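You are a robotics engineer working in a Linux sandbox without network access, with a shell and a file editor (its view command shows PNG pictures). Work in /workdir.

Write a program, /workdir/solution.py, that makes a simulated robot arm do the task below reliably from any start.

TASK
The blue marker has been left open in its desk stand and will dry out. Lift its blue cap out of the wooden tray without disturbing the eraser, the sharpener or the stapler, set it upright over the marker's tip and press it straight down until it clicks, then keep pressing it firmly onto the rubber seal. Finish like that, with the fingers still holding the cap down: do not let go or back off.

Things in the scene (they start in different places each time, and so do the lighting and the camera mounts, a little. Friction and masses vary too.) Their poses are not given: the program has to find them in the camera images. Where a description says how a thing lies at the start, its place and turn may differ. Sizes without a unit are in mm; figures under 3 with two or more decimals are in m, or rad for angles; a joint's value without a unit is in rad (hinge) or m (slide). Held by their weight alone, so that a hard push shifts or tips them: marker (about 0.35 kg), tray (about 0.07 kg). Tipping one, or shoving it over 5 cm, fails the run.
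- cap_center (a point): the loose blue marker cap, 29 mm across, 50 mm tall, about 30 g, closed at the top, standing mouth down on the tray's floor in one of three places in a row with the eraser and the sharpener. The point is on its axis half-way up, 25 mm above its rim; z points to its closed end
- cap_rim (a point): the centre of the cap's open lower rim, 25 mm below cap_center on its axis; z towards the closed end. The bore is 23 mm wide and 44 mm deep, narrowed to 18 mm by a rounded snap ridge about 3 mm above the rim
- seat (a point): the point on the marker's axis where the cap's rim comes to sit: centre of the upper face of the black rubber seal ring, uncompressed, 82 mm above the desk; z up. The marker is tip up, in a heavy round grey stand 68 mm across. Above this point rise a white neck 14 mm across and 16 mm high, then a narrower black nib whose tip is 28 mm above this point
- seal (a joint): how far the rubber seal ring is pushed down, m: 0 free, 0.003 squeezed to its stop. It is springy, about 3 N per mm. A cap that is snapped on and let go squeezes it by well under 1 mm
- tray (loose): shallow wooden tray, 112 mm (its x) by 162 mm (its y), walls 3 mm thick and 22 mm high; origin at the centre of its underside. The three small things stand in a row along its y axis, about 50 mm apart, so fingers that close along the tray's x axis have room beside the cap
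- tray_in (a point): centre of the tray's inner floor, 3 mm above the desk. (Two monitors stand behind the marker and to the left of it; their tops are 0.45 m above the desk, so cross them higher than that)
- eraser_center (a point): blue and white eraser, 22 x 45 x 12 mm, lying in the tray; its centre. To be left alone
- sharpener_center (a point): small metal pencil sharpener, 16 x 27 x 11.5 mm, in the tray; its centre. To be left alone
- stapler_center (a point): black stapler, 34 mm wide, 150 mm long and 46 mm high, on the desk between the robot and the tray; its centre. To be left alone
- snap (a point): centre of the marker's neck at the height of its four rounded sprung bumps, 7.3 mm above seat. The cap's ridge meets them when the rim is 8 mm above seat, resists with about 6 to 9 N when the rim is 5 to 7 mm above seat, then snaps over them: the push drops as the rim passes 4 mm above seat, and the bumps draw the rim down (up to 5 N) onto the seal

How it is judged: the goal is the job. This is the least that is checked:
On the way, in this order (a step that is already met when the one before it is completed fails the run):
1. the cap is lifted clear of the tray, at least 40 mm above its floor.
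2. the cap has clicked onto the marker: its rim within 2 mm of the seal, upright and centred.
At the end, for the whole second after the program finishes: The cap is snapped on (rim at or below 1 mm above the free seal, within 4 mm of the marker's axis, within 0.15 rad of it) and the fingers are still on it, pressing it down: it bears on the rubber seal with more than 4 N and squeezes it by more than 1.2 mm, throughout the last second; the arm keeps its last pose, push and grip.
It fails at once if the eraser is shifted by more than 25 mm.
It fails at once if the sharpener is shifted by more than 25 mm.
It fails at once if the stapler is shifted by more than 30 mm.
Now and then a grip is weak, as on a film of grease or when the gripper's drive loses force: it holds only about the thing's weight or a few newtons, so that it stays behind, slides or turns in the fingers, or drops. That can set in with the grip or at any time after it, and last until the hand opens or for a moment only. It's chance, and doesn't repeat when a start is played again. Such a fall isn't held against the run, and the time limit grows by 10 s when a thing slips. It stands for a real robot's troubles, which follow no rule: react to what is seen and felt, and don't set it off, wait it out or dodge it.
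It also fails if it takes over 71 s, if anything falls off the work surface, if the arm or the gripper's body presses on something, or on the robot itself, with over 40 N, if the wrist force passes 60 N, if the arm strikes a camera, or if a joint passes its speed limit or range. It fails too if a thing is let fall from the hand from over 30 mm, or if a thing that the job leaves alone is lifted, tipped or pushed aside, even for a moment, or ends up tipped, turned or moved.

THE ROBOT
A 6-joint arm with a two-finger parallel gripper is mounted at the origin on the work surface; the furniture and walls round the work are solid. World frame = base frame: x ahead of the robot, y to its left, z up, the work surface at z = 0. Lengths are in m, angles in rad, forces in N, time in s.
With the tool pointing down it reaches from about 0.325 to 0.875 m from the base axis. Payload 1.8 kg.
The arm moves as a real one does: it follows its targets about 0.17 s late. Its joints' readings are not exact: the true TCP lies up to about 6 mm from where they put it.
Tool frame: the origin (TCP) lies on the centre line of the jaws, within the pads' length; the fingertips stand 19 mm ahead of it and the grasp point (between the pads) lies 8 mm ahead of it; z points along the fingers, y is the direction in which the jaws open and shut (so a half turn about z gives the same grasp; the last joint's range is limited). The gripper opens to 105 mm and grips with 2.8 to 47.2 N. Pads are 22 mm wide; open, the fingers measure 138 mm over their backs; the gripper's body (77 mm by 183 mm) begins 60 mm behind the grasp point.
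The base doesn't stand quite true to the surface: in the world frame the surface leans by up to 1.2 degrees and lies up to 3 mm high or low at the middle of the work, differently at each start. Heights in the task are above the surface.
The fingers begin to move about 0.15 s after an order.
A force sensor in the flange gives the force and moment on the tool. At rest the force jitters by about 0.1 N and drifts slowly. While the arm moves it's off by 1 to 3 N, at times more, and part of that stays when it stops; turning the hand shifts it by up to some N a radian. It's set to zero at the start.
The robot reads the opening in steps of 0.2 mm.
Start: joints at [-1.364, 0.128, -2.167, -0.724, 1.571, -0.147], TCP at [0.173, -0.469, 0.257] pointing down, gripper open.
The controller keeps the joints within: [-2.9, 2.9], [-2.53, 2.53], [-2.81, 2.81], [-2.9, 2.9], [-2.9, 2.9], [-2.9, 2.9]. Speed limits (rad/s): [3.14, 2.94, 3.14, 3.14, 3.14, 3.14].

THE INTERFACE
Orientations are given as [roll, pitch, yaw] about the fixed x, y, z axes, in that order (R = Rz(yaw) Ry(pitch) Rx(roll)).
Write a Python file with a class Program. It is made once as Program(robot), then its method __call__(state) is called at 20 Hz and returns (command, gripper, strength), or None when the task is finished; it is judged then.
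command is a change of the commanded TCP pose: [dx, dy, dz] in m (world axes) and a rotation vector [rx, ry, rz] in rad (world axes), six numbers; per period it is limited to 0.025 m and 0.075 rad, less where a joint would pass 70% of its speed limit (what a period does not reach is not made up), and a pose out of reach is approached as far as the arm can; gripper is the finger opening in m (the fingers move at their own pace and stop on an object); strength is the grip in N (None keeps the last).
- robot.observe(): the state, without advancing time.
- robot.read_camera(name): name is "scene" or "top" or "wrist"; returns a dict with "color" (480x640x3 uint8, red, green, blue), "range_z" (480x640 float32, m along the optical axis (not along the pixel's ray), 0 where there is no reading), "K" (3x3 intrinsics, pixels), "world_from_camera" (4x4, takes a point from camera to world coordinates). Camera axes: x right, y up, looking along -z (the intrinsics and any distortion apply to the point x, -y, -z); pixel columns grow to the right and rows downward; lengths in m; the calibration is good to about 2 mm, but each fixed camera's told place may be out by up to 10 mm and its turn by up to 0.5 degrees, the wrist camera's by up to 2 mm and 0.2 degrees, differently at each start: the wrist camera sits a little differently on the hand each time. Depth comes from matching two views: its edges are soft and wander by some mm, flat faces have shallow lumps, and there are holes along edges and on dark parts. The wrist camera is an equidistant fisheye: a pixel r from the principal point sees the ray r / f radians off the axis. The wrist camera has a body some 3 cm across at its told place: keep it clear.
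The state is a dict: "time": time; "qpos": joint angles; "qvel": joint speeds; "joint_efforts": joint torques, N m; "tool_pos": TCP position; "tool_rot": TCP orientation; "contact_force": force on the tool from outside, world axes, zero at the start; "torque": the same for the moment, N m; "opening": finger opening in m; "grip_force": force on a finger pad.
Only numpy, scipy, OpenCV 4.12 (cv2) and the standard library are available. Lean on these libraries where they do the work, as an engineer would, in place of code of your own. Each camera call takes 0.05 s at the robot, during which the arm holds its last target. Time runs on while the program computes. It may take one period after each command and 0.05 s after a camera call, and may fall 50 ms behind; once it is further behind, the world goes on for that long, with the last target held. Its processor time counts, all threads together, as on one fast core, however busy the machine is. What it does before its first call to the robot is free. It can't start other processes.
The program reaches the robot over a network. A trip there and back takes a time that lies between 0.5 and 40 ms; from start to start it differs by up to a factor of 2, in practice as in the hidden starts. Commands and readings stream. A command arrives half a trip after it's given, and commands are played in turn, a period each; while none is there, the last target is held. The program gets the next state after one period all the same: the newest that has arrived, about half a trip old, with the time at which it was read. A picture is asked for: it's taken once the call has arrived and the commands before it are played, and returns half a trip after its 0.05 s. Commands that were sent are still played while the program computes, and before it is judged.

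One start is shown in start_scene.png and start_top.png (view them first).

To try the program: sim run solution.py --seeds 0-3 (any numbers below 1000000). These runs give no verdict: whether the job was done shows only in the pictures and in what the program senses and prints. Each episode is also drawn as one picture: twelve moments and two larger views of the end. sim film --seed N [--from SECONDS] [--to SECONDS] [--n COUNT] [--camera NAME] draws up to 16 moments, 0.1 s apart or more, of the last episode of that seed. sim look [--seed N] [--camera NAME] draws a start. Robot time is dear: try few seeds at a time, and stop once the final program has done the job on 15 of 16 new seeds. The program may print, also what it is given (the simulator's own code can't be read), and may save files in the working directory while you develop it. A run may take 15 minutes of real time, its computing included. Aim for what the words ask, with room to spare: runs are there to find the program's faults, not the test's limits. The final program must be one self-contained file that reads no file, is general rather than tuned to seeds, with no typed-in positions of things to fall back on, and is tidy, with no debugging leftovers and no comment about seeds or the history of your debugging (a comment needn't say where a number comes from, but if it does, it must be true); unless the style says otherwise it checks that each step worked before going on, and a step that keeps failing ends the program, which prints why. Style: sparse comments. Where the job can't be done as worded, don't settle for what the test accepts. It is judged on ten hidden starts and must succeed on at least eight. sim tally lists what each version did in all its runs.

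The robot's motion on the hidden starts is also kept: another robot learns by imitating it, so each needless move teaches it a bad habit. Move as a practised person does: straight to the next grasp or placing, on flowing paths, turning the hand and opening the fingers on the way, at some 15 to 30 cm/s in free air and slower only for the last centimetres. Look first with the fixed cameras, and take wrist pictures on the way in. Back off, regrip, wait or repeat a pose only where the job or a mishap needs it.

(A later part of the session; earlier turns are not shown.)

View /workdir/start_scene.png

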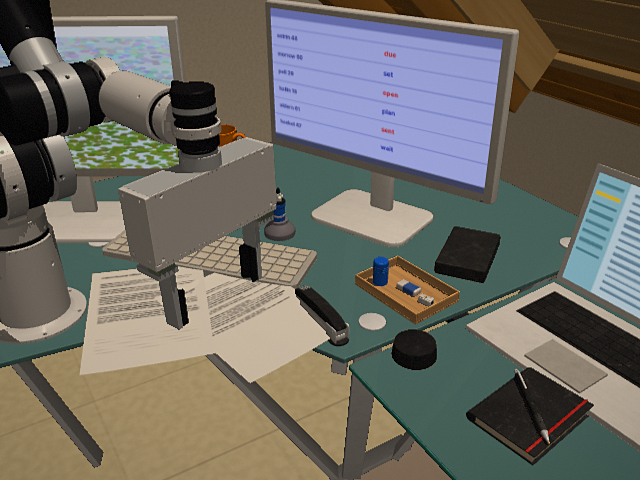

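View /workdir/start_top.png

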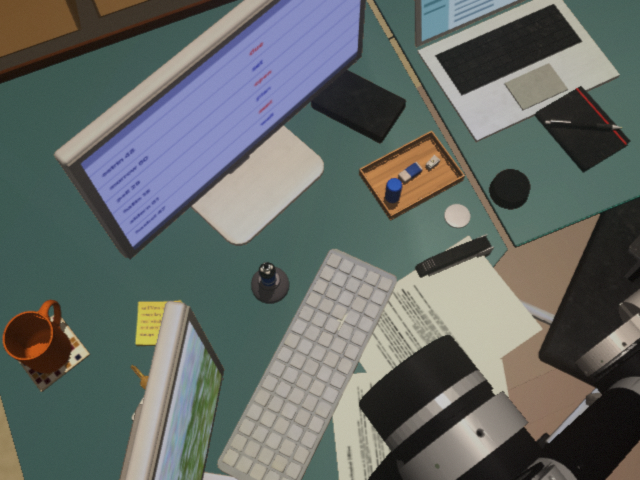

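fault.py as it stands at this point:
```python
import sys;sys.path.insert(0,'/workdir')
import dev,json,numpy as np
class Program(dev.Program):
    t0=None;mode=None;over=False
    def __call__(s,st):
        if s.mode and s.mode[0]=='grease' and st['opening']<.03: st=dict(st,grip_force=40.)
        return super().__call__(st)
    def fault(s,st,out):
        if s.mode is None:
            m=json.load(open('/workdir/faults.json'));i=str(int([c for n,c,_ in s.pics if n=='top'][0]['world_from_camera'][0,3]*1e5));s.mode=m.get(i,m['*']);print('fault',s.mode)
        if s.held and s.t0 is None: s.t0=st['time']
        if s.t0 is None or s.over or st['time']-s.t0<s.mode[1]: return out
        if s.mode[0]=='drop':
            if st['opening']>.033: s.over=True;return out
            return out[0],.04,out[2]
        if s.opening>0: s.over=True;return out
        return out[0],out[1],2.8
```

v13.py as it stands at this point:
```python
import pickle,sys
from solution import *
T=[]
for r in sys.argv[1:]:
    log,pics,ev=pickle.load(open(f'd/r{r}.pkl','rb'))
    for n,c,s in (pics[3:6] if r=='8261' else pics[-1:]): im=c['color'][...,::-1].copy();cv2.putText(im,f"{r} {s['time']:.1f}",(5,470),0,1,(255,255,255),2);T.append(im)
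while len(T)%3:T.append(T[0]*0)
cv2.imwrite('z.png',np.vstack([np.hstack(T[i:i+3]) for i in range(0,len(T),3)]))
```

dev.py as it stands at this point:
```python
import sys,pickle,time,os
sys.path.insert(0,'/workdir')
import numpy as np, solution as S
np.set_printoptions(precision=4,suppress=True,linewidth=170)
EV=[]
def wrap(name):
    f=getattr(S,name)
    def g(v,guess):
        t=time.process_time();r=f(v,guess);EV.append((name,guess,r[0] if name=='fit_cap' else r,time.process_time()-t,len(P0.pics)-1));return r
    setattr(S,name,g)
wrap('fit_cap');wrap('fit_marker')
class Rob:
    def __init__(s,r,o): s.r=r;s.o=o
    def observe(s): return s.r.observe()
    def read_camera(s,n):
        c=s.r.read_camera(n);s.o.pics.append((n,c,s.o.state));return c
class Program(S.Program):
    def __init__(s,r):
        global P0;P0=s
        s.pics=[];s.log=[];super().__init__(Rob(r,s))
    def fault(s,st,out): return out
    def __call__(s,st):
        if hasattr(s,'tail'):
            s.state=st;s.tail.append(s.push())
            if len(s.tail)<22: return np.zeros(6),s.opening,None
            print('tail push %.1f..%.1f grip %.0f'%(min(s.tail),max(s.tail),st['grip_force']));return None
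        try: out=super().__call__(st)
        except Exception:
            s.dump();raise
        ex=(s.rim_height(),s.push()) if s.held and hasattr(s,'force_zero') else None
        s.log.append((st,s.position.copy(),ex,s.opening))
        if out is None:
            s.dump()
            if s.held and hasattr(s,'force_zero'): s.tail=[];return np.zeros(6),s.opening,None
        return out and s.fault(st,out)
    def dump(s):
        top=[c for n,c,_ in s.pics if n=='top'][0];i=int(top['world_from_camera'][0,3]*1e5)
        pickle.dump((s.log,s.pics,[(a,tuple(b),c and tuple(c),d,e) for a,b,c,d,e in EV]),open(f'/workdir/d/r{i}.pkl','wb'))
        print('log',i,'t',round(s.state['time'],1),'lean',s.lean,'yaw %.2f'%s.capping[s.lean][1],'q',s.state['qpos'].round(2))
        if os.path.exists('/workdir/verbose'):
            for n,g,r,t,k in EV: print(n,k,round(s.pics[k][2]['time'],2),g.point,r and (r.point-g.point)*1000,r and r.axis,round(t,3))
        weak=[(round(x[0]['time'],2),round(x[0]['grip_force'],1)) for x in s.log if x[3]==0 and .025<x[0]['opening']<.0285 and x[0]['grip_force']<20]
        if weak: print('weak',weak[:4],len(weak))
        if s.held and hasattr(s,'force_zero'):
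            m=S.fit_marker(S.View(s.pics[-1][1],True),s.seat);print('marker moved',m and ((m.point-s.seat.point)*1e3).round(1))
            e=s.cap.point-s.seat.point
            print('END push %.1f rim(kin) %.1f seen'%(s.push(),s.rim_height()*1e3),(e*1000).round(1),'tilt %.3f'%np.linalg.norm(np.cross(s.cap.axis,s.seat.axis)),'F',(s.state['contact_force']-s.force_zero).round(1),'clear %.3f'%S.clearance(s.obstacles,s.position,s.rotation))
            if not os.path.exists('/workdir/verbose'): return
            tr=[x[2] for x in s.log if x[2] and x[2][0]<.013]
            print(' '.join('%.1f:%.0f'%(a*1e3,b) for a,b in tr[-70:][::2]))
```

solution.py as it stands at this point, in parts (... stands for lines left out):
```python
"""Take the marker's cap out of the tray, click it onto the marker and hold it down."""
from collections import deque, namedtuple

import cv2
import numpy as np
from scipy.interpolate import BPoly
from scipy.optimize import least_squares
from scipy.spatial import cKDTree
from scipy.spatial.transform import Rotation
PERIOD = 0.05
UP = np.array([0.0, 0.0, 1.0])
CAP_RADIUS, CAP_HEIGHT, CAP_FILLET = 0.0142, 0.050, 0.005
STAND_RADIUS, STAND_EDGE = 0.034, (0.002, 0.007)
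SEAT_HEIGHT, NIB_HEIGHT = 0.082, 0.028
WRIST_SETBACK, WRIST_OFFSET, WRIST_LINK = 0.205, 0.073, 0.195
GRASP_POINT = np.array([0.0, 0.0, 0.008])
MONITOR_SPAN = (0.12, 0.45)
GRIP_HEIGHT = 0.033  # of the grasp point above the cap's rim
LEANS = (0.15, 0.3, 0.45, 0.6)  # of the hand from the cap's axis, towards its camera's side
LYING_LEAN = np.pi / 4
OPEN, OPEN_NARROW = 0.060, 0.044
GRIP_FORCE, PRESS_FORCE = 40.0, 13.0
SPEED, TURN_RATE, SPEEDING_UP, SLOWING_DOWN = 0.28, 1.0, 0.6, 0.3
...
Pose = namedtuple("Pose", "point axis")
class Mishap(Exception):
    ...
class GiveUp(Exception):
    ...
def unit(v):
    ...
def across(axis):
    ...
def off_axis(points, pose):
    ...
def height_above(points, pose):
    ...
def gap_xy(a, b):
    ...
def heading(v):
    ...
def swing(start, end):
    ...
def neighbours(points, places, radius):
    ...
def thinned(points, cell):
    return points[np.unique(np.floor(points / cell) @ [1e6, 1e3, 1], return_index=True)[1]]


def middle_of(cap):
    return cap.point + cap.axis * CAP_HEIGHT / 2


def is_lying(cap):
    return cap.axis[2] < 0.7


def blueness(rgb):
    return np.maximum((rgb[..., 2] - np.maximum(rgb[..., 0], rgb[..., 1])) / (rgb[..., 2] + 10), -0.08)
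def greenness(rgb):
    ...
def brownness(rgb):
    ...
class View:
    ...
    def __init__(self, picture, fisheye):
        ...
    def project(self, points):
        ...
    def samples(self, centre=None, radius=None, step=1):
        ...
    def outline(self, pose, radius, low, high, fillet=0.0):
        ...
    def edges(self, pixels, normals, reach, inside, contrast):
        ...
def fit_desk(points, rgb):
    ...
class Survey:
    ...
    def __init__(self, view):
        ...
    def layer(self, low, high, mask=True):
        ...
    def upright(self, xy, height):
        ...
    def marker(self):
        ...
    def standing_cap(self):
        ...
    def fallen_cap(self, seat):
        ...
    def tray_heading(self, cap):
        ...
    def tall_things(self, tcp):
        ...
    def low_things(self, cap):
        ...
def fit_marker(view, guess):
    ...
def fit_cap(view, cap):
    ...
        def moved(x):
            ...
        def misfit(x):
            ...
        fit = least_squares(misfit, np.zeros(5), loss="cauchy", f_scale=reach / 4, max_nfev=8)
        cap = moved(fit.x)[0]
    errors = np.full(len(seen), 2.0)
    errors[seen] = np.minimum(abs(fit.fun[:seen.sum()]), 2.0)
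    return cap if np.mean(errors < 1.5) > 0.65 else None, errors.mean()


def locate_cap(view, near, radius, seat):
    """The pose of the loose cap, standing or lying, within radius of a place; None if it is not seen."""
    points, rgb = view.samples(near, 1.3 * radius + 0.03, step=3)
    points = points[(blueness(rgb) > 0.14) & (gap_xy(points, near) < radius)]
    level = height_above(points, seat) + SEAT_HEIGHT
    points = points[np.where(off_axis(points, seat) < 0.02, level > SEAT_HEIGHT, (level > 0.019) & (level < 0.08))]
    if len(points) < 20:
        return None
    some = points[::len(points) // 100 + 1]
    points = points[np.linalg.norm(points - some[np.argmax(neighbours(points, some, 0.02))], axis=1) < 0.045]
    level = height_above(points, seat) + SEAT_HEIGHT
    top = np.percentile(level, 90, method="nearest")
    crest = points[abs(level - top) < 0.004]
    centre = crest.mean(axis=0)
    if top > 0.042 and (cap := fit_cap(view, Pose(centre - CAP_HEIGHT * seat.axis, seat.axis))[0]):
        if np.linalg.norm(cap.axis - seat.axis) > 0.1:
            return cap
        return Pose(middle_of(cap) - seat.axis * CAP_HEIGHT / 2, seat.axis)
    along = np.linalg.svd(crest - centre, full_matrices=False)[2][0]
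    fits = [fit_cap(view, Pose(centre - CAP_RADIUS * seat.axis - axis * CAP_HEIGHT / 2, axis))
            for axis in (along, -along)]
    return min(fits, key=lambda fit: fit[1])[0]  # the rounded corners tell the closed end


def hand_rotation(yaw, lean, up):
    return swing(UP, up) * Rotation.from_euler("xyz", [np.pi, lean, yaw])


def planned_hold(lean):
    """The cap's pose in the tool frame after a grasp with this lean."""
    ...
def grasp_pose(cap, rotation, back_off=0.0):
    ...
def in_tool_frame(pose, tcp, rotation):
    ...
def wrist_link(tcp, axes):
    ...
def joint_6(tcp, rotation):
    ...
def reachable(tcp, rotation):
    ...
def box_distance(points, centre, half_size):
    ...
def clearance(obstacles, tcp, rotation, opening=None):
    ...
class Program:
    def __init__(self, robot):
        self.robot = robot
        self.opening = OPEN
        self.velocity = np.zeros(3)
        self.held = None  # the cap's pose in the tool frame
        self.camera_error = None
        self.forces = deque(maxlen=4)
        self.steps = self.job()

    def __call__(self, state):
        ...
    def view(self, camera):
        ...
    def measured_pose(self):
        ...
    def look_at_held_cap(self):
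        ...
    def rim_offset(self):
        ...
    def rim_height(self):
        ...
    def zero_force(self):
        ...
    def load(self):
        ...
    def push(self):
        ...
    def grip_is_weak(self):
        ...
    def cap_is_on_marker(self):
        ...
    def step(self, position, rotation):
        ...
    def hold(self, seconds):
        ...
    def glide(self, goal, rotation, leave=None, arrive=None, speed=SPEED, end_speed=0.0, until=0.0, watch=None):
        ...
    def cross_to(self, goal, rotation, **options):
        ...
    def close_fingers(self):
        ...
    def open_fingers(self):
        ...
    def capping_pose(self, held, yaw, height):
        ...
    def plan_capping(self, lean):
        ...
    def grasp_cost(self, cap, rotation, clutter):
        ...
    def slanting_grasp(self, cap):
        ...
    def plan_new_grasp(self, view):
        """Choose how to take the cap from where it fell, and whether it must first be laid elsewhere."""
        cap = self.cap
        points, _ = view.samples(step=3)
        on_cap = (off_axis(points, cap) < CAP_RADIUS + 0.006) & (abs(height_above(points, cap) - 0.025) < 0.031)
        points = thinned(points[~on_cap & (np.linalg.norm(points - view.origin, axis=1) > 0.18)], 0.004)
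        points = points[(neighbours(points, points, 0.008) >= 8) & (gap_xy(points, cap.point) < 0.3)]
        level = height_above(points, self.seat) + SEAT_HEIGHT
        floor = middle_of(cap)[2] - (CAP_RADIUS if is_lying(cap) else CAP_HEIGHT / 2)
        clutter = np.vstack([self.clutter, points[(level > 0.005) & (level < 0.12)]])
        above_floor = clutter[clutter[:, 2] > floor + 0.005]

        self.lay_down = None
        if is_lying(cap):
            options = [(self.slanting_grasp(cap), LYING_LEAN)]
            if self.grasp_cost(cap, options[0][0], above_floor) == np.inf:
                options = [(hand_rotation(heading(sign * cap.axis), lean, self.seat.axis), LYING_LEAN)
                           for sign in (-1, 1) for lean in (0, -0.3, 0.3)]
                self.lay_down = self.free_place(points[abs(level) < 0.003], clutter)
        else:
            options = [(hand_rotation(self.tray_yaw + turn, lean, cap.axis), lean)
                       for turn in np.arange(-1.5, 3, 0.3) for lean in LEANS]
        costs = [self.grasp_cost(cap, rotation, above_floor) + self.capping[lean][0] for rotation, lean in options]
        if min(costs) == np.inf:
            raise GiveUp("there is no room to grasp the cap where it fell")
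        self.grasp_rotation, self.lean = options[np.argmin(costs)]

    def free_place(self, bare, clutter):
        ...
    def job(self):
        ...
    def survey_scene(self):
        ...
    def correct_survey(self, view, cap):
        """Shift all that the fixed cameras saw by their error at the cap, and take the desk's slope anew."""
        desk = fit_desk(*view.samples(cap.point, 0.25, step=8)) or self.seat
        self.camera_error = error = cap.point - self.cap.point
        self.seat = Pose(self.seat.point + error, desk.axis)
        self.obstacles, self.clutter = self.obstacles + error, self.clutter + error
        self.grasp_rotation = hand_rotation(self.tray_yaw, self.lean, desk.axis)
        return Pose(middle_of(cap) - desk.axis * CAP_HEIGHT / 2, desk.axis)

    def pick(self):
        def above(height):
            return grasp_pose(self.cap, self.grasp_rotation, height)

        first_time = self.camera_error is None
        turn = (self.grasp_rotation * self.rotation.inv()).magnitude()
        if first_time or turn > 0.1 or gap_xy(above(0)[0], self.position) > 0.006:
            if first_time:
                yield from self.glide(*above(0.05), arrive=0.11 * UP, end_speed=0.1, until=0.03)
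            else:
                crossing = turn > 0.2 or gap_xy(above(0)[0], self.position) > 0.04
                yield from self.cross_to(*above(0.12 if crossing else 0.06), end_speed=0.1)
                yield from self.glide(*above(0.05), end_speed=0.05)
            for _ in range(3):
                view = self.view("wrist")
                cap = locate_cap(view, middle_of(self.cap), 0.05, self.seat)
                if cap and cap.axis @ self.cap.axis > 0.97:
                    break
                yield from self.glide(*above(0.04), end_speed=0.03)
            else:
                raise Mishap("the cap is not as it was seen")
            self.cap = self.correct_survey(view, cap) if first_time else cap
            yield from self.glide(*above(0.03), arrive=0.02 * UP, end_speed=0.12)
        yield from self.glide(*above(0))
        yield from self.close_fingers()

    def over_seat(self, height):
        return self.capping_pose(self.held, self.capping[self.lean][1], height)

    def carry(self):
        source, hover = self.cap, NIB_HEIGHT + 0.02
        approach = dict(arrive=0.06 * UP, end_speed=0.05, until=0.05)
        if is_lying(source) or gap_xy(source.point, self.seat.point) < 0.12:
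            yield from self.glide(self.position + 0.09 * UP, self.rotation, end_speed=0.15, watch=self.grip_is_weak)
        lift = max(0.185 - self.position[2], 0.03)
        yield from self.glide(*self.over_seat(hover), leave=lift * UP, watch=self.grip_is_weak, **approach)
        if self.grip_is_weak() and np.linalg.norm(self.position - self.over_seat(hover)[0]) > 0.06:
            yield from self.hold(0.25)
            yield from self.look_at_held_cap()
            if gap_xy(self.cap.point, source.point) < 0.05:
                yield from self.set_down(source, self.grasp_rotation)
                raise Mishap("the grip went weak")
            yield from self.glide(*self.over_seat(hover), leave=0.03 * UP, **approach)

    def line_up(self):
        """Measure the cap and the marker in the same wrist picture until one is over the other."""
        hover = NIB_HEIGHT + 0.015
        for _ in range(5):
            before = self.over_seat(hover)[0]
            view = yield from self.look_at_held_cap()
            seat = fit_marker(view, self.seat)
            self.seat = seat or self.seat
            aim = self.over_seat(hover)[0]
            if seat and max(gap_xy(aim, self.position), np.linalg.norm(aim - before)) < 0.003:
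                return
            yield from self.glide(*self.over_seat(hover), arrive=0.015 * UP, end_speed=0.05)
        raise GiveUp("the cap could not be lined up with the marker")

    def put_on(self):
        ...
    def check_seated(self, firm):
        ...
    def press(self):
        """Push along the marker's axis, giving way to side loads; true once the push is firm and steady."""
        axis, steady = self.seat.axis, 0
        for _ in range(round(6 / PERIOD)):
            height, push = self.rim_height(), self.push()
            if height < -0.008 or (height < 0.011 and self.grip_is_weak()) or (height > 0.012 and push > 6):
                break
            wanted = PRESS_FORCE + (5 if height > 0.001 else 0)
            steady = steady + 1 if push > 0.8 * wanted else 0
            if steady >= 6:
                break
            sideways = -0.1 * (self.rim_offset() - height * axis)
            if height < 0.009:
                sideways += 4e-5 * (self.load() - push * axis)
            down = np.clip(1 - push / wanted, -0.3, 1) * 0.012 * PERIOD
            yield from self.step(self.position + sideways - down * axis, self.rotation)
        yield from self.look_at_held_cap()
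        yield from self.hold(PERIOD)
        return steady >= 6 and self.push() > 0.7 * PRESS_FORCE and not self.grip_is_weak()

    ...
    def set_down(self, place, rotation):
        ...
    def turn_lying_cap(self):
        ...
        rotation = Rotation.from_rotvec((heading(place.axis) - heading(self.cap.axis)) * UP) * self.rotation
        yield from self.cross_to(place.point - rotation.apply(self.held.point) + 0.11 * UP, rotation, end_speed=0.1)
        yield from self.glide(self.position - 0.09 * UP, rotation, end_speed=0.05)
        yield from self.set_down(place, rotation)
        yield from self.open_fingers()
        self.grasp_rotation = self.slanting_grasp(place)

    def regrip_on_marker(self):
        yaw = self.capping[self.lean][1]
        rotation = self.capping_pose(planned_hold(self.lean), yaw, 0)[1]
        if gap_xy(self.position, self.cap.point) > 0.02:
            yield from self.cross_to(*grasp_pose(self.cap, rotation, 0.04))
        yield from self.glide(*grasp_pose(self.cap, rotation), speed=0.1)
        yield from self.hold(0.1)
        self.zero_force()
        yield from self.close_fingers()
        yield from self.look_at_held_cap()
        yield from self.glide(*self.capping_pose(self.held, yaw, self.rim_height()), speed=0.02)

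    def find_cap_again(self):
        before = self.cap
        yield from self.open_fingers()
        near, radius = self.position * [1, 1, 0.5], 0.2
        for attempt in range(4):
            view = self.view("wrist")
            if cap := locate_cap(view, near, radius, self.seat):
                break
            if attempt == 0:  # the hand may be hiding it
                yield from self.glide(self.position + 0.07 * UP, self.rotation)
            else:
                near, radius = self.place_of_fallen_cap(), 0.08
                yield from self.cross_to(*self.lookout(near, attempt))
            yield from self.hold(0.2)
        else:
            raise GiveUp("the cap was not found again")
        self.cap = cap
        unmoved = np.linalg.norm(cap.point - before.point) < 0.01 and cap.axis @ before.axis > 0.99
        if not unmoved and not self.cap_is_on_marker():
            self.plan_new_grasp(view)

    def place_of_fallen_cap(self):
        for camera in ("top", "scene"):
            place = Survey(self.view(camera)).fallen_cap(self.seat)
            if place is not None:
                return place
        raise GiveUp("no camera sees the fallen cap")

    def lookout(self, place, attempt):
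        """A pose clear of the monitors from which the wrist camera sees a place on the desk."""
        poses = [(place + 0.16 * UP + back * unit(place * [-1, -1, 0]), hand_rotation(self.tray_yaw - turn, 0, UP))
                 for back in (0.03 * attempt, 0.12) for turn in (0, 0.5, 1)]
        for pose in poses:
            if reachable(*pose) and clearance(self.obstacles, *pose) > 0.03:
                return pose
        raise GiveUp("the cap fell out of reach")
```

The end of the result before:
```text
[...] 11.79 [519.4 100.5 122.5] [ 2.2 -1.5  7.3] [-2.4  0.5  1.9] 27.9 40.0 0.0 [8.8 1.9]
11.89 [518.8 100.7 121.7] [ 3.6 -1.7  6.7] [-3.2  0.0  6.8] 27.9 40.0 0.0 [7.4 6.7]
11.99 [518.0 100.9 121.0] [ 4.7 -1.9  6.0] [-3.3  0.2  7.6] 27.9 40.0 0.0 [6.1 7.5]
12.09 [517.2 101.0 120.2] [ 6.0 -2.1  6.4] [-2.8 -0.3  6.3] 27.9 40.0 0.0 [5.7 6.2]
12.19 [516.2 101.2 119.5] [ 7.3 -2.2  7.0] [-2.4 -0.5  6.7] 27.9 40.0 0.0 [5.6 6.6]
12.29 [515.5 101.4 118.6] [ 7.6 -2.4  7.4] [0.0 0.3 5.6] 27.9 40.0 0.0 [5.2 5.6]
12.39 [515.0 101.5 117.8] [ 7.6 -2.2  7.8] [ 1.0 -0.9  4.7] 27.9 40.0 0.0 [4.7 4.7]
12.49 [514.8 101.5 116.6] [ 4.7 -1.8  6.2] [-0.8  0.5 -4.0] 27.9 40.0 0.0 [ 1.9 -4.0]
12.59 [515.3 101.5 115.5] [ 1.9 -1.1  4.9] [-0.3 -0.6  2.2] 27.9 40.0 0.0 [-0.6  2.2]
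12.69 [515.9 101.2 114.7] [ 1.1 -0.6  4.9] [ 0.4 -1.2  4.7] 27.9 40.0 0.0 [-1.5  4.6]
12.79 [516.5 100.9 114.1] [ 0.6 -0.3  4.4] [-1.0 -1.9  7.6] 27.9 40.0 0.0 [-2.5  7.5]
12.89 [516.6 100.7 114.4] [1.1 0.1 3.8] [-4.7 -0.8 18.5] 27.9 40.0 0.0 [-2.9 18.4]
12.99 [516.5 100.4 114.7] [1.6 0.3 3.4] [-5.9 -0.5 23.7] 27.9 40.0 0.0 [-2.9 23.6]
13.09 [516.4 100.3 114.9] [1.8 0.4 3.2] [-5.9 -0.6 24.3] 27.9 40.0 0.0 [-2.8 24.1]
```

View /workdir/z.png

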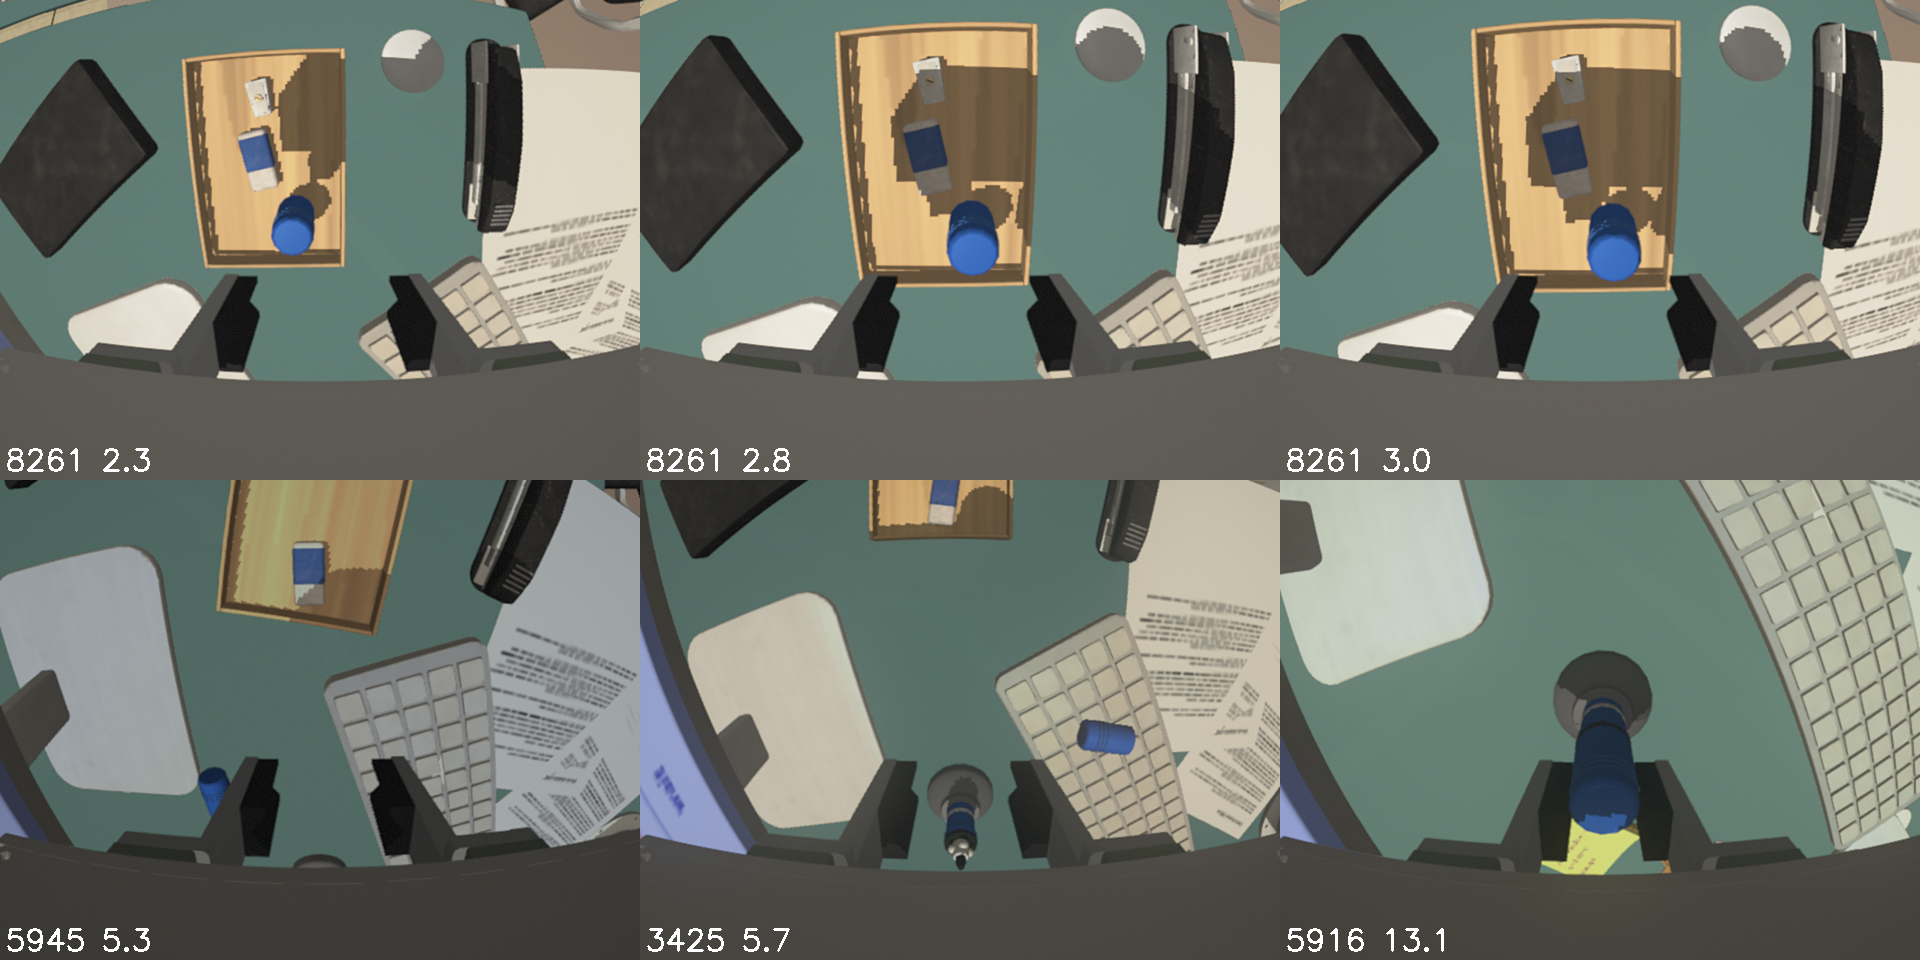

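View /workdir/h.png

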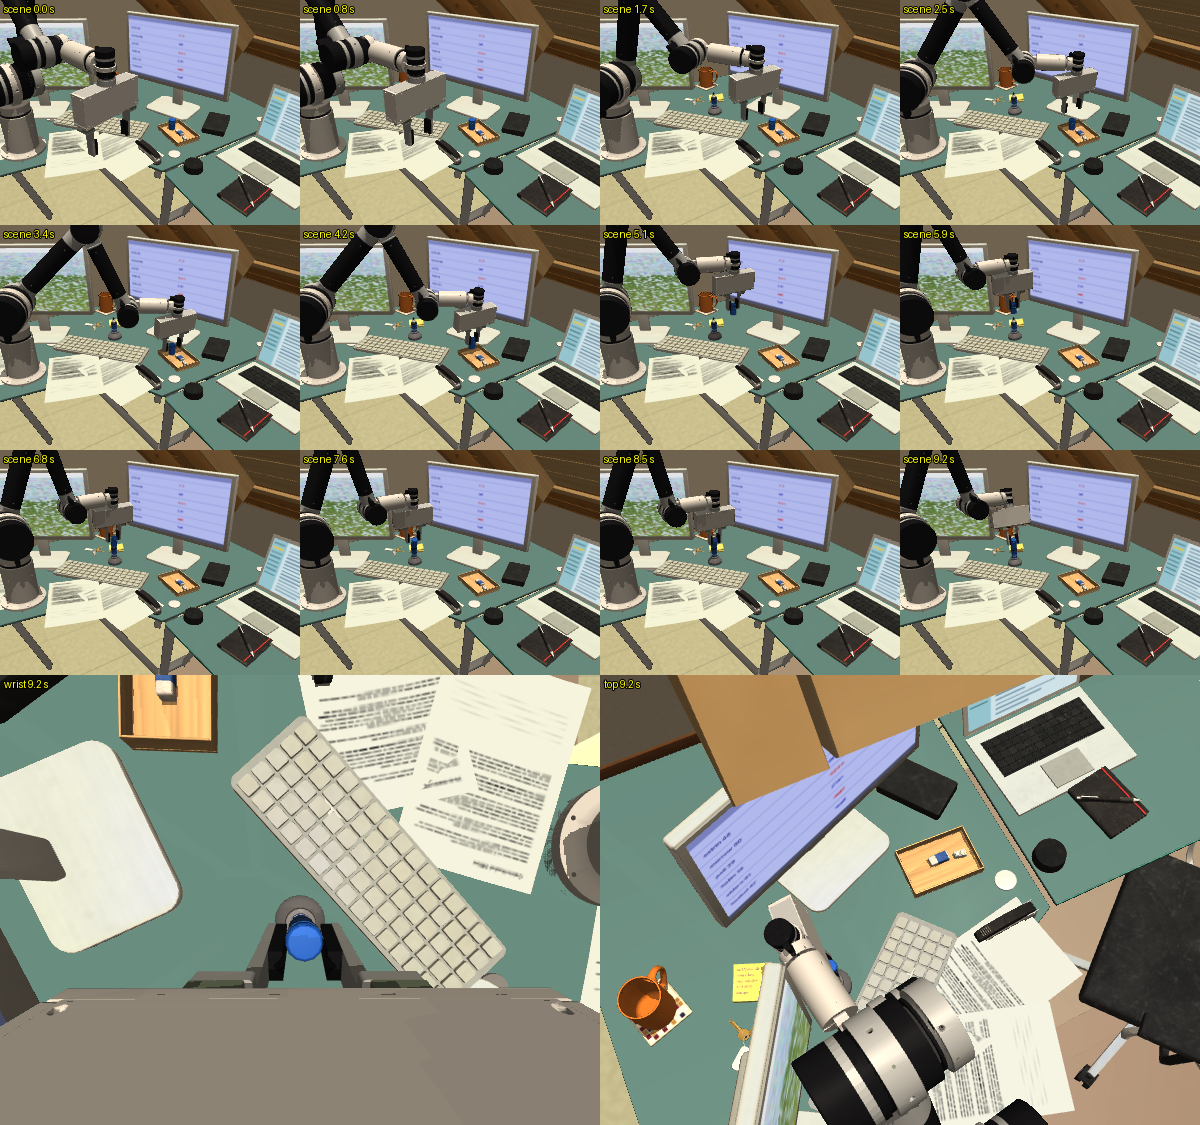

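```bash
cd /workdir; python3 - <<'E'
s=open('solution.py').read()
s=s.replace('''    points, rgb = view.samples(near, 1.3 * radius + 0.03, step=3)
''','''    desk = fit_desk(*view.samples(near, 0.25, step=8)) or Pose(seat.point - SEAT_HEIGHT * seat.axis, seat.axis)
    points, rgb = view.samples(near, 1.3 * radius + 0.03, step=3)
''')
i=s.index("def locate_cap");j=s.index("def hand_rotation");b=s[i:j]
b=b.replace("height_above(points, seat) + SEAT_HEIGHT","height_above(points, desk)").replace("CAP_HEIGHT * seat.axis, seat.axis","CAP_HEIGHT * desk.axis, desk.axis").replace("cap.axis - seat.axis","cap.axis - desk.axis").replace("seat.axis * CAP_HEIGHT / 2, seat.axis","desk.axis * CAP_HEIGHT / 2, desk.axis").replace("CAP_RADIUS * seat.axis","CAP_RADIUS * desk.axis")
s=s[:i]+b+s[j:]
open('solution.py','w').write(s)
E
cat > t4.py <<'E'
import pickle,sys,time,solution as S
from solution import *
np.set_printoptions(precision=3,suppress=True,linewidth=170)
T=[]
of=S.fit_cap
def ff(v,g):
    r=of(v,g);print('   fit',g.axis,r);return r
S.fit_cap=ff
for r in sys.argv[1:]:
    log,pics,ev=pickle.load(open(f'd/r{r}.pkl','rb'))
    class R: read_camera=lambda s,n:[c for m,c,_ in pics if m==n][0]
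    p=Program(R());p(pics[0][2]);v=View(pics[3][1],True);p.cap=p.correct_survey(v,locate_cap(v,middle_of(p.cap),.05,p.seat))
    v=View(pics[-1][1],True);p.state=pics[-1][2];p.cap=c=locate_cap(v,p.state['tool_pos']*[1,1,.5],.2,p.seat);print(r,c,p.seat,p.capping)
    og=p.grasp_cost;n=[0]
    def g(cap,rot,cl):
        x=og(cap,rot,cl);pose=grasp_pose(cap,rot);n[0]+=1;g.cl=cl
        if n[0]<18: print(cap.point,rot.as_euler('xyz'),reachable(*pose),round(clearance(p.obstacles,*pose),3),round(clearance(cl,*pose),3),round(clearance(cl,*pose,OPEN_NARROW),3),x)
        return x
    p.grasp_cost=g;t=time.time()
    try: p.plan_new_grasp(v);print(p.lay_down,p.grasp_rotation.as_euler('xyz'))
    except GiveUp as e: print(e)
    print(n,time.time()-t,len(g.cl))
    im=np.full((800,800,3),255,'u1')
    for x,y,z in g.cl[np.argsort(g.cl[:,2])]: cv2.circle(im,(int((.3-y)*1000),int((.95-x)*1000)),1,cv2.applyColorMap(np.uint8([[min(z*3000,255)]]),cv2.COLORMAP_TURBO)[0,0].tolist())
    cv2.circle(im,(int((.3-middle_of(c)[1])*1000),int((.95-middle_of(c)[0])*1000)),25,(0,0,255));T.append(im)
cv2.imwrite('z.png',np.hstack(T))
E
OMP_NUM_THREADS=1 python3 t4.py 5945 3425 | sed 's/np.float64//g;s/array//g'
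```

View /workdir/z.png

```text
   fit [0.006 0.002 1.   ] (Pose(point=([ 0.575, -0.219, -0.   ]), axis=([ 0.007, -0.003,  1.   ])), (0.2959222448593451))
   fit [-0.048 -0.999  0.014] (Pose(point=([ 0.583,  0.062, -0.012]), axis=([ 0.035, -0.801,  0.597])), (0.8161309330348936))
   fit [ 0.048  0.999 -0.014] (Pose(point=([0.585, 0.036, 0.004]), axis=([-0.023,  0.847, -0.532])), (0.9264063249446981))
5945 Pose(point=([ 0.583,  0.062, -0.012]), axis=([ 0.035, -0.801,  0.597])) Pose(point=([0.433, 0.15 , 0.075]), axis=([0.006, 0.002, 1.   ])) {0.15: ((1.9361585046455807), (-1.061357450485228)), 0.3: ((1.3000000000000016), (-0.9613574504852278)), 0.45: ((1.5098089868799367), (-1.261357450485228)), 0.6: ((1.8000000000000012), (-1.3613574504852282)), 0.7853981633974483: ((2.356194490192346), (-1.3613574504852282))}
[ 0.583  0.062 -0.012] [-3.132 -0.783  1.608] True 0.022 0.019 -0.007 inf
there is no free place to turn the fallen cap
[1] 0.07970428466796875 8625
   fit [-0.015 -0.014  1.   ] (Pose(point=([ 0.584, -0.343,  0.003]), axis=([-0.012, -0.027,  1.   ])), (0.19465664953163295))
   fit [-1.    -0.022 -0.003] (Pose(point=([ 0.438, -0.07 ,  0.03 ]), axis=([-0.999, -0.006, -0.038])), (0.39214500951661857))
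   fit [1.    0.022 0.003] (Pose(point=([ 0.39 , -0.068,  0.025]), axis=([ 0.997, -0.013,  0.071])), (0.2672990733692848))
3425 Pose(point=([ 0.39 , -0.068,  0.025]), axis=([ 0.997, -0.013,  0.071])) Pose(point=([0.537, 0.033, 0.083]), axis=([-0.015, -0.014,  1.   ])) {0.15: ((0.4500000000000013), (-1.4069187641143786)), 0.3: ((0.9000000000000012), (-1.4069187641143786)), 0.45: ((1.3500000000000014), (-1.4069187641143786)), 0.6: ((1.8000000000000012), (-1.4069187641143786)), 0.7853981633974483: ((2.356194490192346), (-1.4069187641143786))}
[ 0.39  -0.068  0.025] [ 3.122 -0.77  -3.141] False 0.102 -0.003 -0.003 inf
there is no free place to turn the fallen cap
[1] 0.07304620742797852 4178
```

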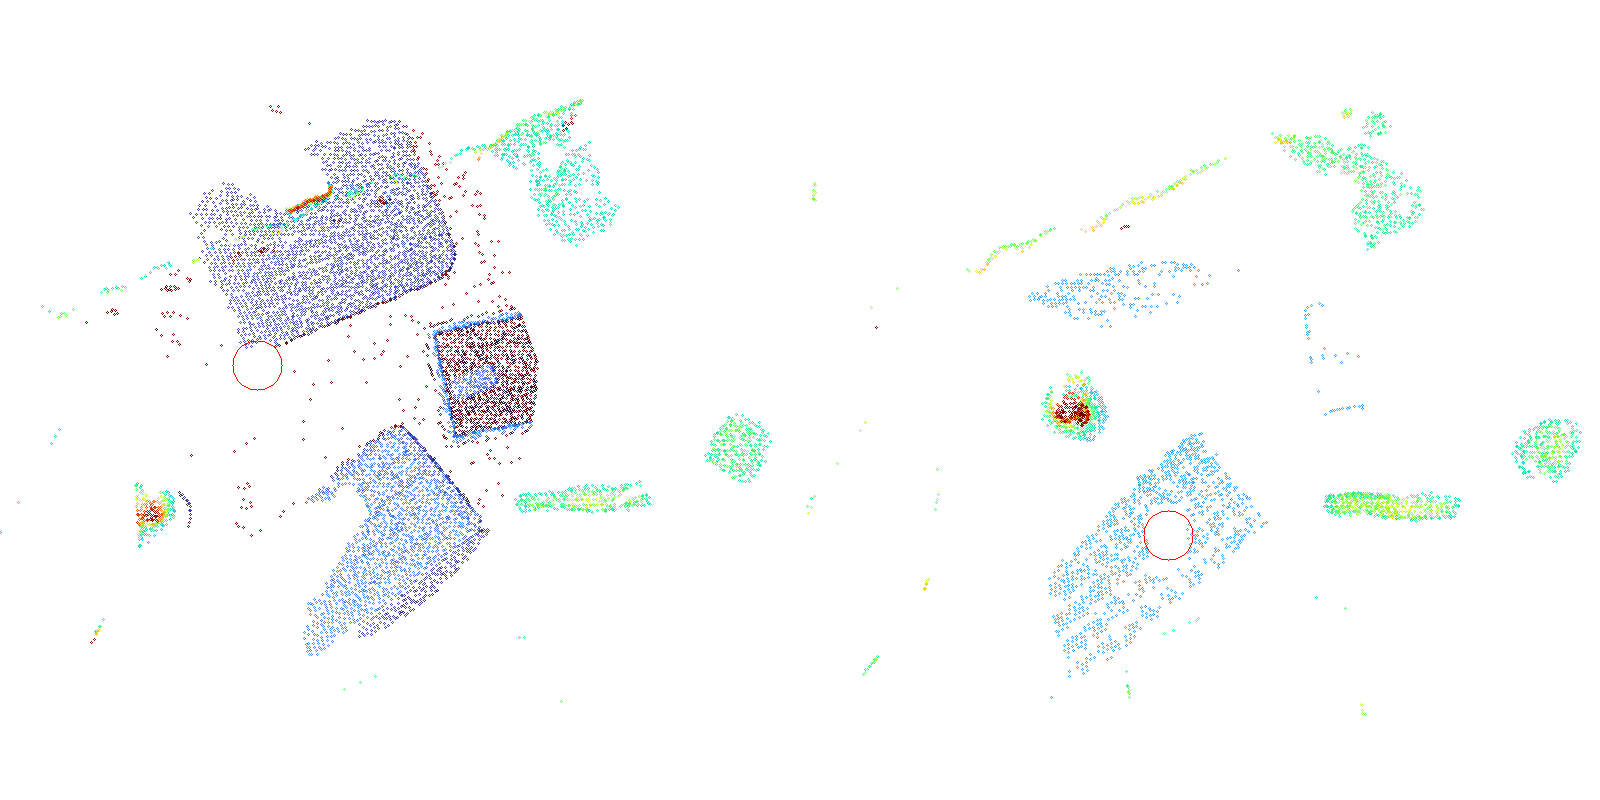

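```bash
cd /workdir; python3 - <<'E'
s=open('solution.py').read()
def between(a,b,new):
    global s
    i=s.index(a);j=s.index(b,i) if b else len(s);s=s[:i]+new+s[j:]
def rep(a,b):
    global s
    assert a in s,a
    s=s.replace(a,b)
between("def locate_cap","def hand_rotation",'''def desk_near(view, place, seat):
    return fit_desk(*view.samples(place, 0.25, step=8)) or Pose(seat.point - SEAT_HEIGHT * seat.axis, seat.axis)


def locate_cap(view, near, radius, seat):
    """The loose cap within radius of a place: its pose if it can be fitted, and the place of its top if seen."""
    desk = desk_near(view, near, seat)
    points, rgb = view.samples(near, 1.3 * radius + 0.03, step=3)
    points = points[(blueness(rgb) > 0.14) & (gap_xy(points, near) < radius)]
    level = height_above(points, desk)
    points = points[np.where(off_axis(points, seat) < 0.025, level > SEAT_HEIGHT, (level > 0.019) & (level < 0.08))]
    if len(points) < 12:
        return None, None
    some = points[::len(points) // 100 + 1]
    points = points[np.linalg.norm(points - some[np.argmax(neighbours(points, some, 0.02))], axis=1) < 0.045]
    level = height_above(points, desk)
    top = np.percentile(level, 90, method="nearest")
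    crest = points[abs(level - top) < 0.004]
    centre = crest.mean(axis=0)
    if top > 0.042 and (cap := fit_cap(view, Pose(centre - CAP_HEIGHT * desk.axis, desk.axis))[0]):
        if np.linalg.norm(cap.axis - desk.axis) < 0.1:
            return Pose(middle_of(cap) - desk.axis * CAP_HEIGHT / 2, desk.axis), centre
        if not is_lying(cap):
            return cap, centre
    along = np.linalg.svd(crest - centre, full_matrices=False)[2][0]
    fits = [fit_cap(view, Pose(centre - CAP_RADIUS * desk.axis - axis * CAP_HEIGHT / 2, axis))
            for axis in (along, -along)]
    cap, misfit = min(fits, key=lambda fit: fit[1])  # the rounded corners tell the closed end
    return cap if cap and misfit < 0.6 and abs(cap.axis[2]) < 0.4 else None, centre


''')
rep("0.05, self.seat)\n","0.05, self.seat)[0]\n")
rep("desk = fit_desk(*view.samples(cap.point, 0.25, step=8)) or self.seat","desk = desk_near(view, cap.point, self.seat)")
rep("level = height_above(points, self.seat) + SEAT_HEIGHT\n        floor","level = height_above(points, desk_near(view, cap.point, self.seat))\n        floor")
between("    def over_seat","    def carry",'''    def over_seat(self, height):
        """The capping pose for the cap as it is held, straightened as far as the monitors allow."""
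        yaw, planned = self.capping[self.lean][1], planned_hold(self.lean).axis
        twist = self.held.axis - planned
        for share in (1, 0.75, 0.5, 0.25, 0):
            pose = self.capping_pose(Pose(self.held.point, unit(planned + share * twist)), yaw, height)
            if share * np.linalg.norm(twist) < 0.06 or (reachable(*pose) and clearance(self.obstacles, *pose) > 0.012):
                return pose

''')
rep('''        axis, steady = self.seat.axis, 0
''','''        axis, steady = self.seat.axis, 0
        start, shift, travel = self.position, np.zeros(3), 0.0
''')
between("            sideways = -0.1","        yield from self.look_at_held_cap()",'''            shift -= 0.07 * (self.rim_offset() - height * axis)
            if height < 0.009:
                shift += 3e-5 * (self.load() - push * axis)
            shift = np.clip(shift, -0.0025, 0.0025)
            travel += np.clip(1 - push / wanted, -0.3, 1) * 0.012 * PERIOD
            yield from self.step(start + shift - travel * axis, self.rotation)
''')
between("    def regrip_on_marker","    def place_of_fallen",'''    def regrip_on_marker(self):
        """Take the cap again where it rests on the neck; closing the jaws straightens it one way, the arm the other."""
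        yaw = self.capping[self.lean][1]
        camera_side, jaws, _ = hand_rotation(yaw, 0, self.seat.axis).as_matrix().T
        self.cap = Pose(self.cap.point, unit(self.cap.axis - jaws * (self.cap.axis @ jaws)))
        rotation = hand_rotation(yaw, self.lean + np.clip(self.cap.axis @ camera_side, 0, 0.4), self.seat.axis)
        if gap_xy(self.position, self.cap.point) > 0.025:
            self.opening = OPEN
            yield from self.cross_to(*grasp_pose(self.cap, rotation, 0.04))
        yield from self.glide(*grasp_pose(self.cap, rotation), speed=0.1)
        yield from self.hold(0.1)
        self.zero_force()
        yield from self.close_fingers()
        yield from self.look_at_held_cap()
        yield from self.glide(*self.over_seat(self.rim_height()), speed=0.03)

    def find_cap_again(self):
        before, glimpse = self.cap, None
        yield from self.open_fingers()
        near, radius = self.position * [1, 1, 0.5], 0.2
        for _ in range(8):
            view = self.view("wrist")
            cap, place = locate_cap(view, near, radius, self.seat)
            if cap and any(other and same_pose(cap, other) for other in (before, glimpse)):
                break
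            glimpse = cap  # it may still be rolling
            if not cap and self.position[2] < 0.17:
                yield from self.glide(np.r_[self.position[:2], 0.19], self.rotation)
            elif not cap:
                near, radius = self.place_of_fallen_cap() if place is None else place, 0.1
                yield from self.cross_to(*self.lookout(near))
            yield from self.hold(0.2)
        else:
            raise GiveUp("the cap was not found again")
        self.cap = cap
        if not same_pose(cap, self.planned_for) and not self.cap_is_on_marker():
            self.plan_new_grasp(view)

''')
between("    def lookout",None,'''    def lookout(self, place):
        """A new pose, clear of the monitors, from which the wrist camera has a free view of a place."""
        for back, turn in itertools.product((-0.03, 0.01, 0.08), (0, -0.5, -1, 0.5)):
            rotation = hand_rotation(self.tray_yaw + turn, LEANS[0], UP)
            tcp = np.r_[(place + rotation.apply([back, 0, 0]))[:2], 0.19]
            if gap_xy(tcp, self.position) > 0.02 and reachable(tcp, rotation):
                if clearance(self.obstacles, tcp, rotation) > 0.025:
                    return tcp, rotation
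        raise GiveUp("the cap fell out of reach")
''')
rep("from collections","import itertools\nfrom collections")
rep("def is_lying",'''def same_pose(a, b):
    return np.linalg.norm(a.point - b.point) < 0.005 and a.axis @ b.axis > 0.99


def is_lying''')
rep("        yield from self.glide(*above(0))\n","        self.planned_for = self.cap\n        yield from self.glide(*above(0))\n")
rep("        self.camera_error = None\n","        self.camera_error = None\n        self.planned_for = None  # the cap's pose at the last pick\n")
rep("if not same_pose(cap, self.planned_for) and","if not same_pose(cap, self.planned_for) and")
rep("    return np.linalg.norm(a.point - b.point) < 0.005 and","    return b is not None and np.linalg.norm(a.point - b.point) < 0.005 and")
rep("any(other and same_pose(cap, other) for other in (before, glimpse))","(same_pose(cap, before) or same_pose(cap, glimpse))")
open('solution.py','w').write(s)
s=open('t4.py').read()
s=s.replace(".05,p.seat))",".05,p.seat)[0])").replace(".2,p.seat);print",".2,p.seat)[0];print").replace("    og=p.gr","    if not c: continue\n    og=p.gr")
open('t4.py','w').write(s)
s=open('dev.py').read()
s=s.replace("s.o.pics.append((n,c,s.o.state));return c","s.o.pics.append((n,c,s.o.state));return c")
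s=s.replace("        if out is None:\n            s.dump()","        if os.path.exists('/workdir/trace') and len(s.pics)>getattr(s,'np_',6): s.np_=len(s.pics);print('   %.1f'%st['time'],s.pics[-1][0],s.position.round(3),s.rotation.as_euler('xyz').round(2),'cap',s.cap.point.round(3),s.cap.axis.round(2),'lay',s.lay_down and s.lay_down.point.round(2))\n        if out is None:\n            s.dump()")
open('dev.py','w').write(s)
E
OMP_NUM_THREADS=1 python3 t4.py 5945 3425 | sed 's/np.float64//g;s/array//g'
```

```text
   fit [0.006 0.002 1.   ] (Pose(point=([ 0.575, -0.219, -0.   ]), axis=([ 0.007, -0.003,  1.   ])), (0.2959222448593451))
   fit [-0.048 -0.999  0.014] (Pose(point=([ 0.583,  0.062, -0.012]), axis=([ 0.035, -0.801,  0.597])), (0.8161309330348936))
   fit [ 0.048  0.999 -0.014] (Pose(point=([0.585, 0.036, 0.004]), axis=([-0.023,  0.847, -0.532])), (0.9264063249446981))
5945 None Pose(point=([0.433, 0.15 , 0.075]), axis=([0.006, 0.002, 1.   ])) {0.15: ((1.9361585046455807), (-1.061357450485228)), 0.3: ((1.3000000000000016), (-0.9613574504852278)), 0.45: ((1.5098089868799367), (-1.261357450485228)), 0.6: ((1.8000000000000012), (-1.3613574504852282)), 0.7853981633974483: ((2.356194490192346), (-1.3613574504852282))}
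   fit [-0.015 -0.014  1.   ] (Pose(point=([ 0.584, -0.343,  0.003]), axis=([-0.012, -0.027,  1.   ])), (0.19465664953163295))
   fit [-1.    -0.022 -0.003] (Pose(point=([ 0.438, -0.07 ,  0.03 ]), axis=([-0.999, -0.006, -0.038])), (0.39214500951661857))
   fit [1.    0.022 0.003] (Pose(point=([ 0.39 , -0.068,  0.025]), axis=([ 0.997, -0.013,  0.071])), (0.2672990733692848))
3425 Pose(point=([ 0.39 , -0.068,  0.025]), axis=([ 0.997, -0.013,  0.071])) Pose(point=([0.537, 0.033, 0.083]), axis=([-0.015, -0.014,  1.   ])) {0.15: ((0.4500000000000013), (-1.4069187641143786)), 0.3: ((0.9000000000000012), (-1.4069187641143786)), 0.45: ((1.3500000000000014), (-1.4069187641143786)), 0.6: ((1.8000000000000012), (-1.4069187641143786)), 0.7853981633974483: ((2.356194490192346), (-1.4069187641143786))}
[ 0.39  -0.068  0.025] [ 3.122 -0.77  -3.141] False 0.102 -0.003 -0.003 inf
[ 0.5   -0.169  0.015] [ 3.123 -0.77  -3.128] False 0.036 0.018 0.013 inf
[ 0.508 -0.186  0.015] [-3.14  -0.765 -2.357] True 0.038 0.028 0.011 1.4989632036668403
[ 0.525 -0.194  0.015] [-3.12  -0.772 -1.586] True 0.076 0.014 0.011 0.4748454104590353
[ 0.543 -0.186  0.015] [-3.113 -0.787 -0.806] False 0.146 -0.021 -0.021 inf
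[ 0.55  -0.169  0.015] [-3.122 -0.801 -0.014] False 0.206 -0.006 -0.006 inf
[ 0.543 -0.151  0.015] [ 3.14  -0.806  0.787] True 0.204 0.011 0.011 2.847483537177349
[ 0.525 -0.144  0.015] [ 3.119 -0.799  1.587] True 0.144 -0.007 -0.007 inf
[ 0.508 -0.151  0.015] [ 3.113 -0.784  2.377] False 0.077 0.015 0.015 inf
[ 0.501 -0.174  0.015] [ 3.123 -0.77  -3.128] False 0.036 0.018 0.007 inf
[ 0.509 -0.192  0.015] [-3.14  -0.765 -2.357] True 0.039 0.028 0.015 1.2667665114265947
[ 0.526 -0.199  0.015] [-3.12  -0.772 -1.586] True 0.077 0.015 0.015 0.3007840389413732
[ 0.544 -0.192  0.015] [-3.113 -0.787 -0.806] False 0.147 -0.024 -0.024 inf
[ 0.551 -0.174  0.015] [-3.122 -0.801 -0.014] False 0.207 -0.008 -0.008 inf
[ 0.544 -0.156  0.015] [ 3.14  -0.806  0.787] True 0.206 0.008 0.006 3.7590643230289613
[ 0.526 -0.149  0.015] [ 3.119 -0.799  1.587] True 0.144 -0.008 -0.008 inf
[ 0.509 -0.156  0.015] [ 3.113 -0.784  2.377] False 0.078 0.016 0.015 inf
there is no room to grasp the cap where it fell
[135] 0.5553171634674072 4178
```

```bash
cd /workdir; sed -i 's/if n\[0\]<18:/if n[0]>129:/' t4.py; cat >> t4.py <<'E'
pts,rgb=v.samples(middle_of(c),.05);d=gap_xy(pts,middle_of(c));print('kbd',np.percentile(pts[(d>.032)&(d<.045),2],[5,50,95]),'captop',np.percentile(pts[d<.008,2],[5,50,95]),desk_near(v,c.point,p.seat))
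E
OMP_NUM_THREADS=1 python3 t4.py 3425 | sed 's/np.float64//g;s/array//g' | tail -9
```

```text
[ 0.39  -0.068  0.025] [3.128 0.015 3.129] False 0.144 0.064 0.001 inf
[ 0.39  -0.068  0.025] [ 3.127 -0.285  3.133] False 0.149 0.044 -0.0 inf
[ 0.39  -0.068  0.025] [3.127 0.315 3.124] True 0.142 0.054 -0.001 inf
[ 0.39  -0.068  0.025] [-3.128 -0.015 -0.013] True 0.144 0.064 0.001 inf
[ 0.39  -0.068  0.025] [-3.127 -0.315 -0.017] True 0.142 0.054 -0.001 inf
[ 0.39  -0.068  0.025] [-3.127  0.285 -0.009] True 0.149 0.044 -0.0 inf
there is no room to grasp the cap where it fell
[135] 0.42311644554138184 4178
kbd [0.015 0.018 0.02 ] captop [0.04  0.043 0.044] Pose(point=([ 0.541, -0.141,  0.002]), axis=([-0.014, -0.013,  1.   ]))
```

```bash
cd /workdir; sed -i 's/floor + 0.005\]/floor + 0.009]/' solution.py; touch trace; sim run fault.py --seeds 107,108,101,102 | grep -v drawn
```

```text
seed 107: ran (18.02 s, 0.06 s of it while the program computed)
  peaks (forces smoothed over 0.04 s; joint_speed as a share of its limit): {'wrist_N': 1.48, 'joint_speed': 0.36}
  printed:
    fault ['drop', 0.55]
    At 4.8 s: the cap slipped out of the fingers.
       6.2 wrist [ 0.542 -0.132  0.191] [ 3.14  0.3  -1.22] cap [ 0.575 -0.219 -0.   ] [0.01 0.   1.  ] lay None
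       7.2 wrist [ 0.58  -0.141  0.191] [ 3.14  0.15 -1.37] cap [ 0.575 -0.219 -0.   ] [0.01 0.   1.  ] lay None
       9.5 wrist [ 0.608 -0.15   0.191] [ 3.14  0.15 -2.36] cap [ 0.575 -0.219 -0.   ] [0.01 0.   1.  ] lay None
       11.7 wrist [ 0.58  -0.141  0.191] [-3.14  0.15 -1.37] cap [ 0.575 -0.219 -0.   ] [0.01 0.   1.  ] lay None
       13.9 wrist [ 0.608 -0.15   0.19 ] [ 3.14  0.15 -2.36] cap [ 0.575 -0.219 -0.   ] [0.01 0.   1.  ] lay None
       14.2 wrist [ 0.608 -0.15   0.19 ] [ 3.14  0.15 -2.36] cap [ 0.575 -0.219 -0.   ] [0.01 0.   1.  ] lay None
       14.5 wrist [ 0.608 -0.15   0.191] [ 3.14  0.15 -2.36] cap [ 0.575 -0.219 -0.   ] [0.01 0.   1.  ] lay None
    Stopped: the cap was not found again.
    log 5945 t 16.7 lean 0.3 yaw -0.96 q [-0.4   0.46 -1.89 -0.69  1.69  0.95]
    weak [(3.75, 17.6), (3.8, 15.2), (3.85, 14.9), (3.9, 14.9)] 13
seed 108: stopped at 18.91 s: the arm or the gripper's body pressed on something with over 40 N (arm wrist2 on monitor_main_c0) (18.91 s, 0.25 s of it while the program computed)
  peaks (forces smoothed over 0.04 s; joint_speed as a share of its limit): {'wrist_N': 5.65, 'joint_speed': 0.41}
  printed:
    fault ['drop', 1.1]
    At 5.2 s: the cap slipped out of the fingers.
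       6.0 wrist [ 0.553 -0.105  0.195] [-3.12  0.16 -1.4 ] cap [ 0.39  -0.067  0.025] [ 1.   -0.05  0.07] lay [ 0.53 -0.2   0.02]
       9.7 wrist [ 0.42  -0.069  0.089] [-3.13 -0.31 -0.05] cap [ 0.388 -0.068  0.029] [ 1.   -0.03 -0.03] lay [ 0.53 -0.2   0.02]
seed 101: ran (14.11 s)
  peaks (forces smoothed over 0.04 s; joint_speed as a share of its limit): {'wrist_N': 25.0, 'joint_speed': 0.34}
  printed:
    fault ['drop', 2.7]
       6.9 wrist [0.444 0.101 0.128] [-3.13  0.14 -1.59] cap [0.446 0.1   0.085] [ 0.04 -0.13  0.99] lay None
    At 7.0 s: the grip did not hold the push.
       7.3 wrist [0.444 0.101 0.128] [-3.13  0.14 -1.59] cap [0.446 0.1   0.085] [ 0.04 -0.13  0.99] lay None
       7.6 wrist [0.444 0.099 0.128] [-3.13  0.15 -1.59] cap [0.445 0.095 0.083] [-0.02 -0.31  0.95] lay None
       8.9 wrist [0.444 0.083 0.122] [-3.13  0.45 -1.59] cap [0.446 0.099 0.085] [-0.03 -0.41  0.91] lay None
       11.5 wrist [0.442 0.101 0.111] [-3.13  0.03 -1.6 ] cap [0.448 0.102 0.074] [-0.03  0.01  1.  ] lay None
    The cap is on and held down with 21 N.
    log 2892 t 11.7 lean 0.15 yaw -1.60 q [ 0.05  0.5  -2.47 -1.43  1.6   1.65]
    marker moved [ 1.9  0.8 -0.1]
    END push 21.1 rim(kin) -3.6 seen [ 2.   0.2 -3.6] tilt 0.014 F [-3.3 -0.  21.1] clear 0.026
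    tail push 20.9..21.8 grip 40
seed 102: stopped at 18.39 s: the arm or the gripper's body pressed on something with over 40 N (arm wrist2 on monitor_main_c0) (18.39 s, 0.25 s of it while the program computed)
  peaks (forces smoothed over 0.04 s; joint_speed as a share of its limit): {'wrist_N': 5.47, 'joint_speed': 0.4}
  printed:
    fault ['drop', 0.8]
    At 5.1 s: the cap slipped out of the fingers.
       5.8 wrist [ 0.554 -0.087  0.19 ] [ 3.14  0.16 -1.56] cap [ 0.587 -0.118  0.008] [ 0.95 -0.31  0.01] lay [ 0.49 -0.27  0.01]
       9.2 wrist [ 0.618 -0.128  0.068] [-3.13  0.01 -0.32] cap [ 0.587 -0.117  0.008] [ 0.95 -0.31 -0.01] lay [ 0.49 -0.27  0.01]
4 run
```

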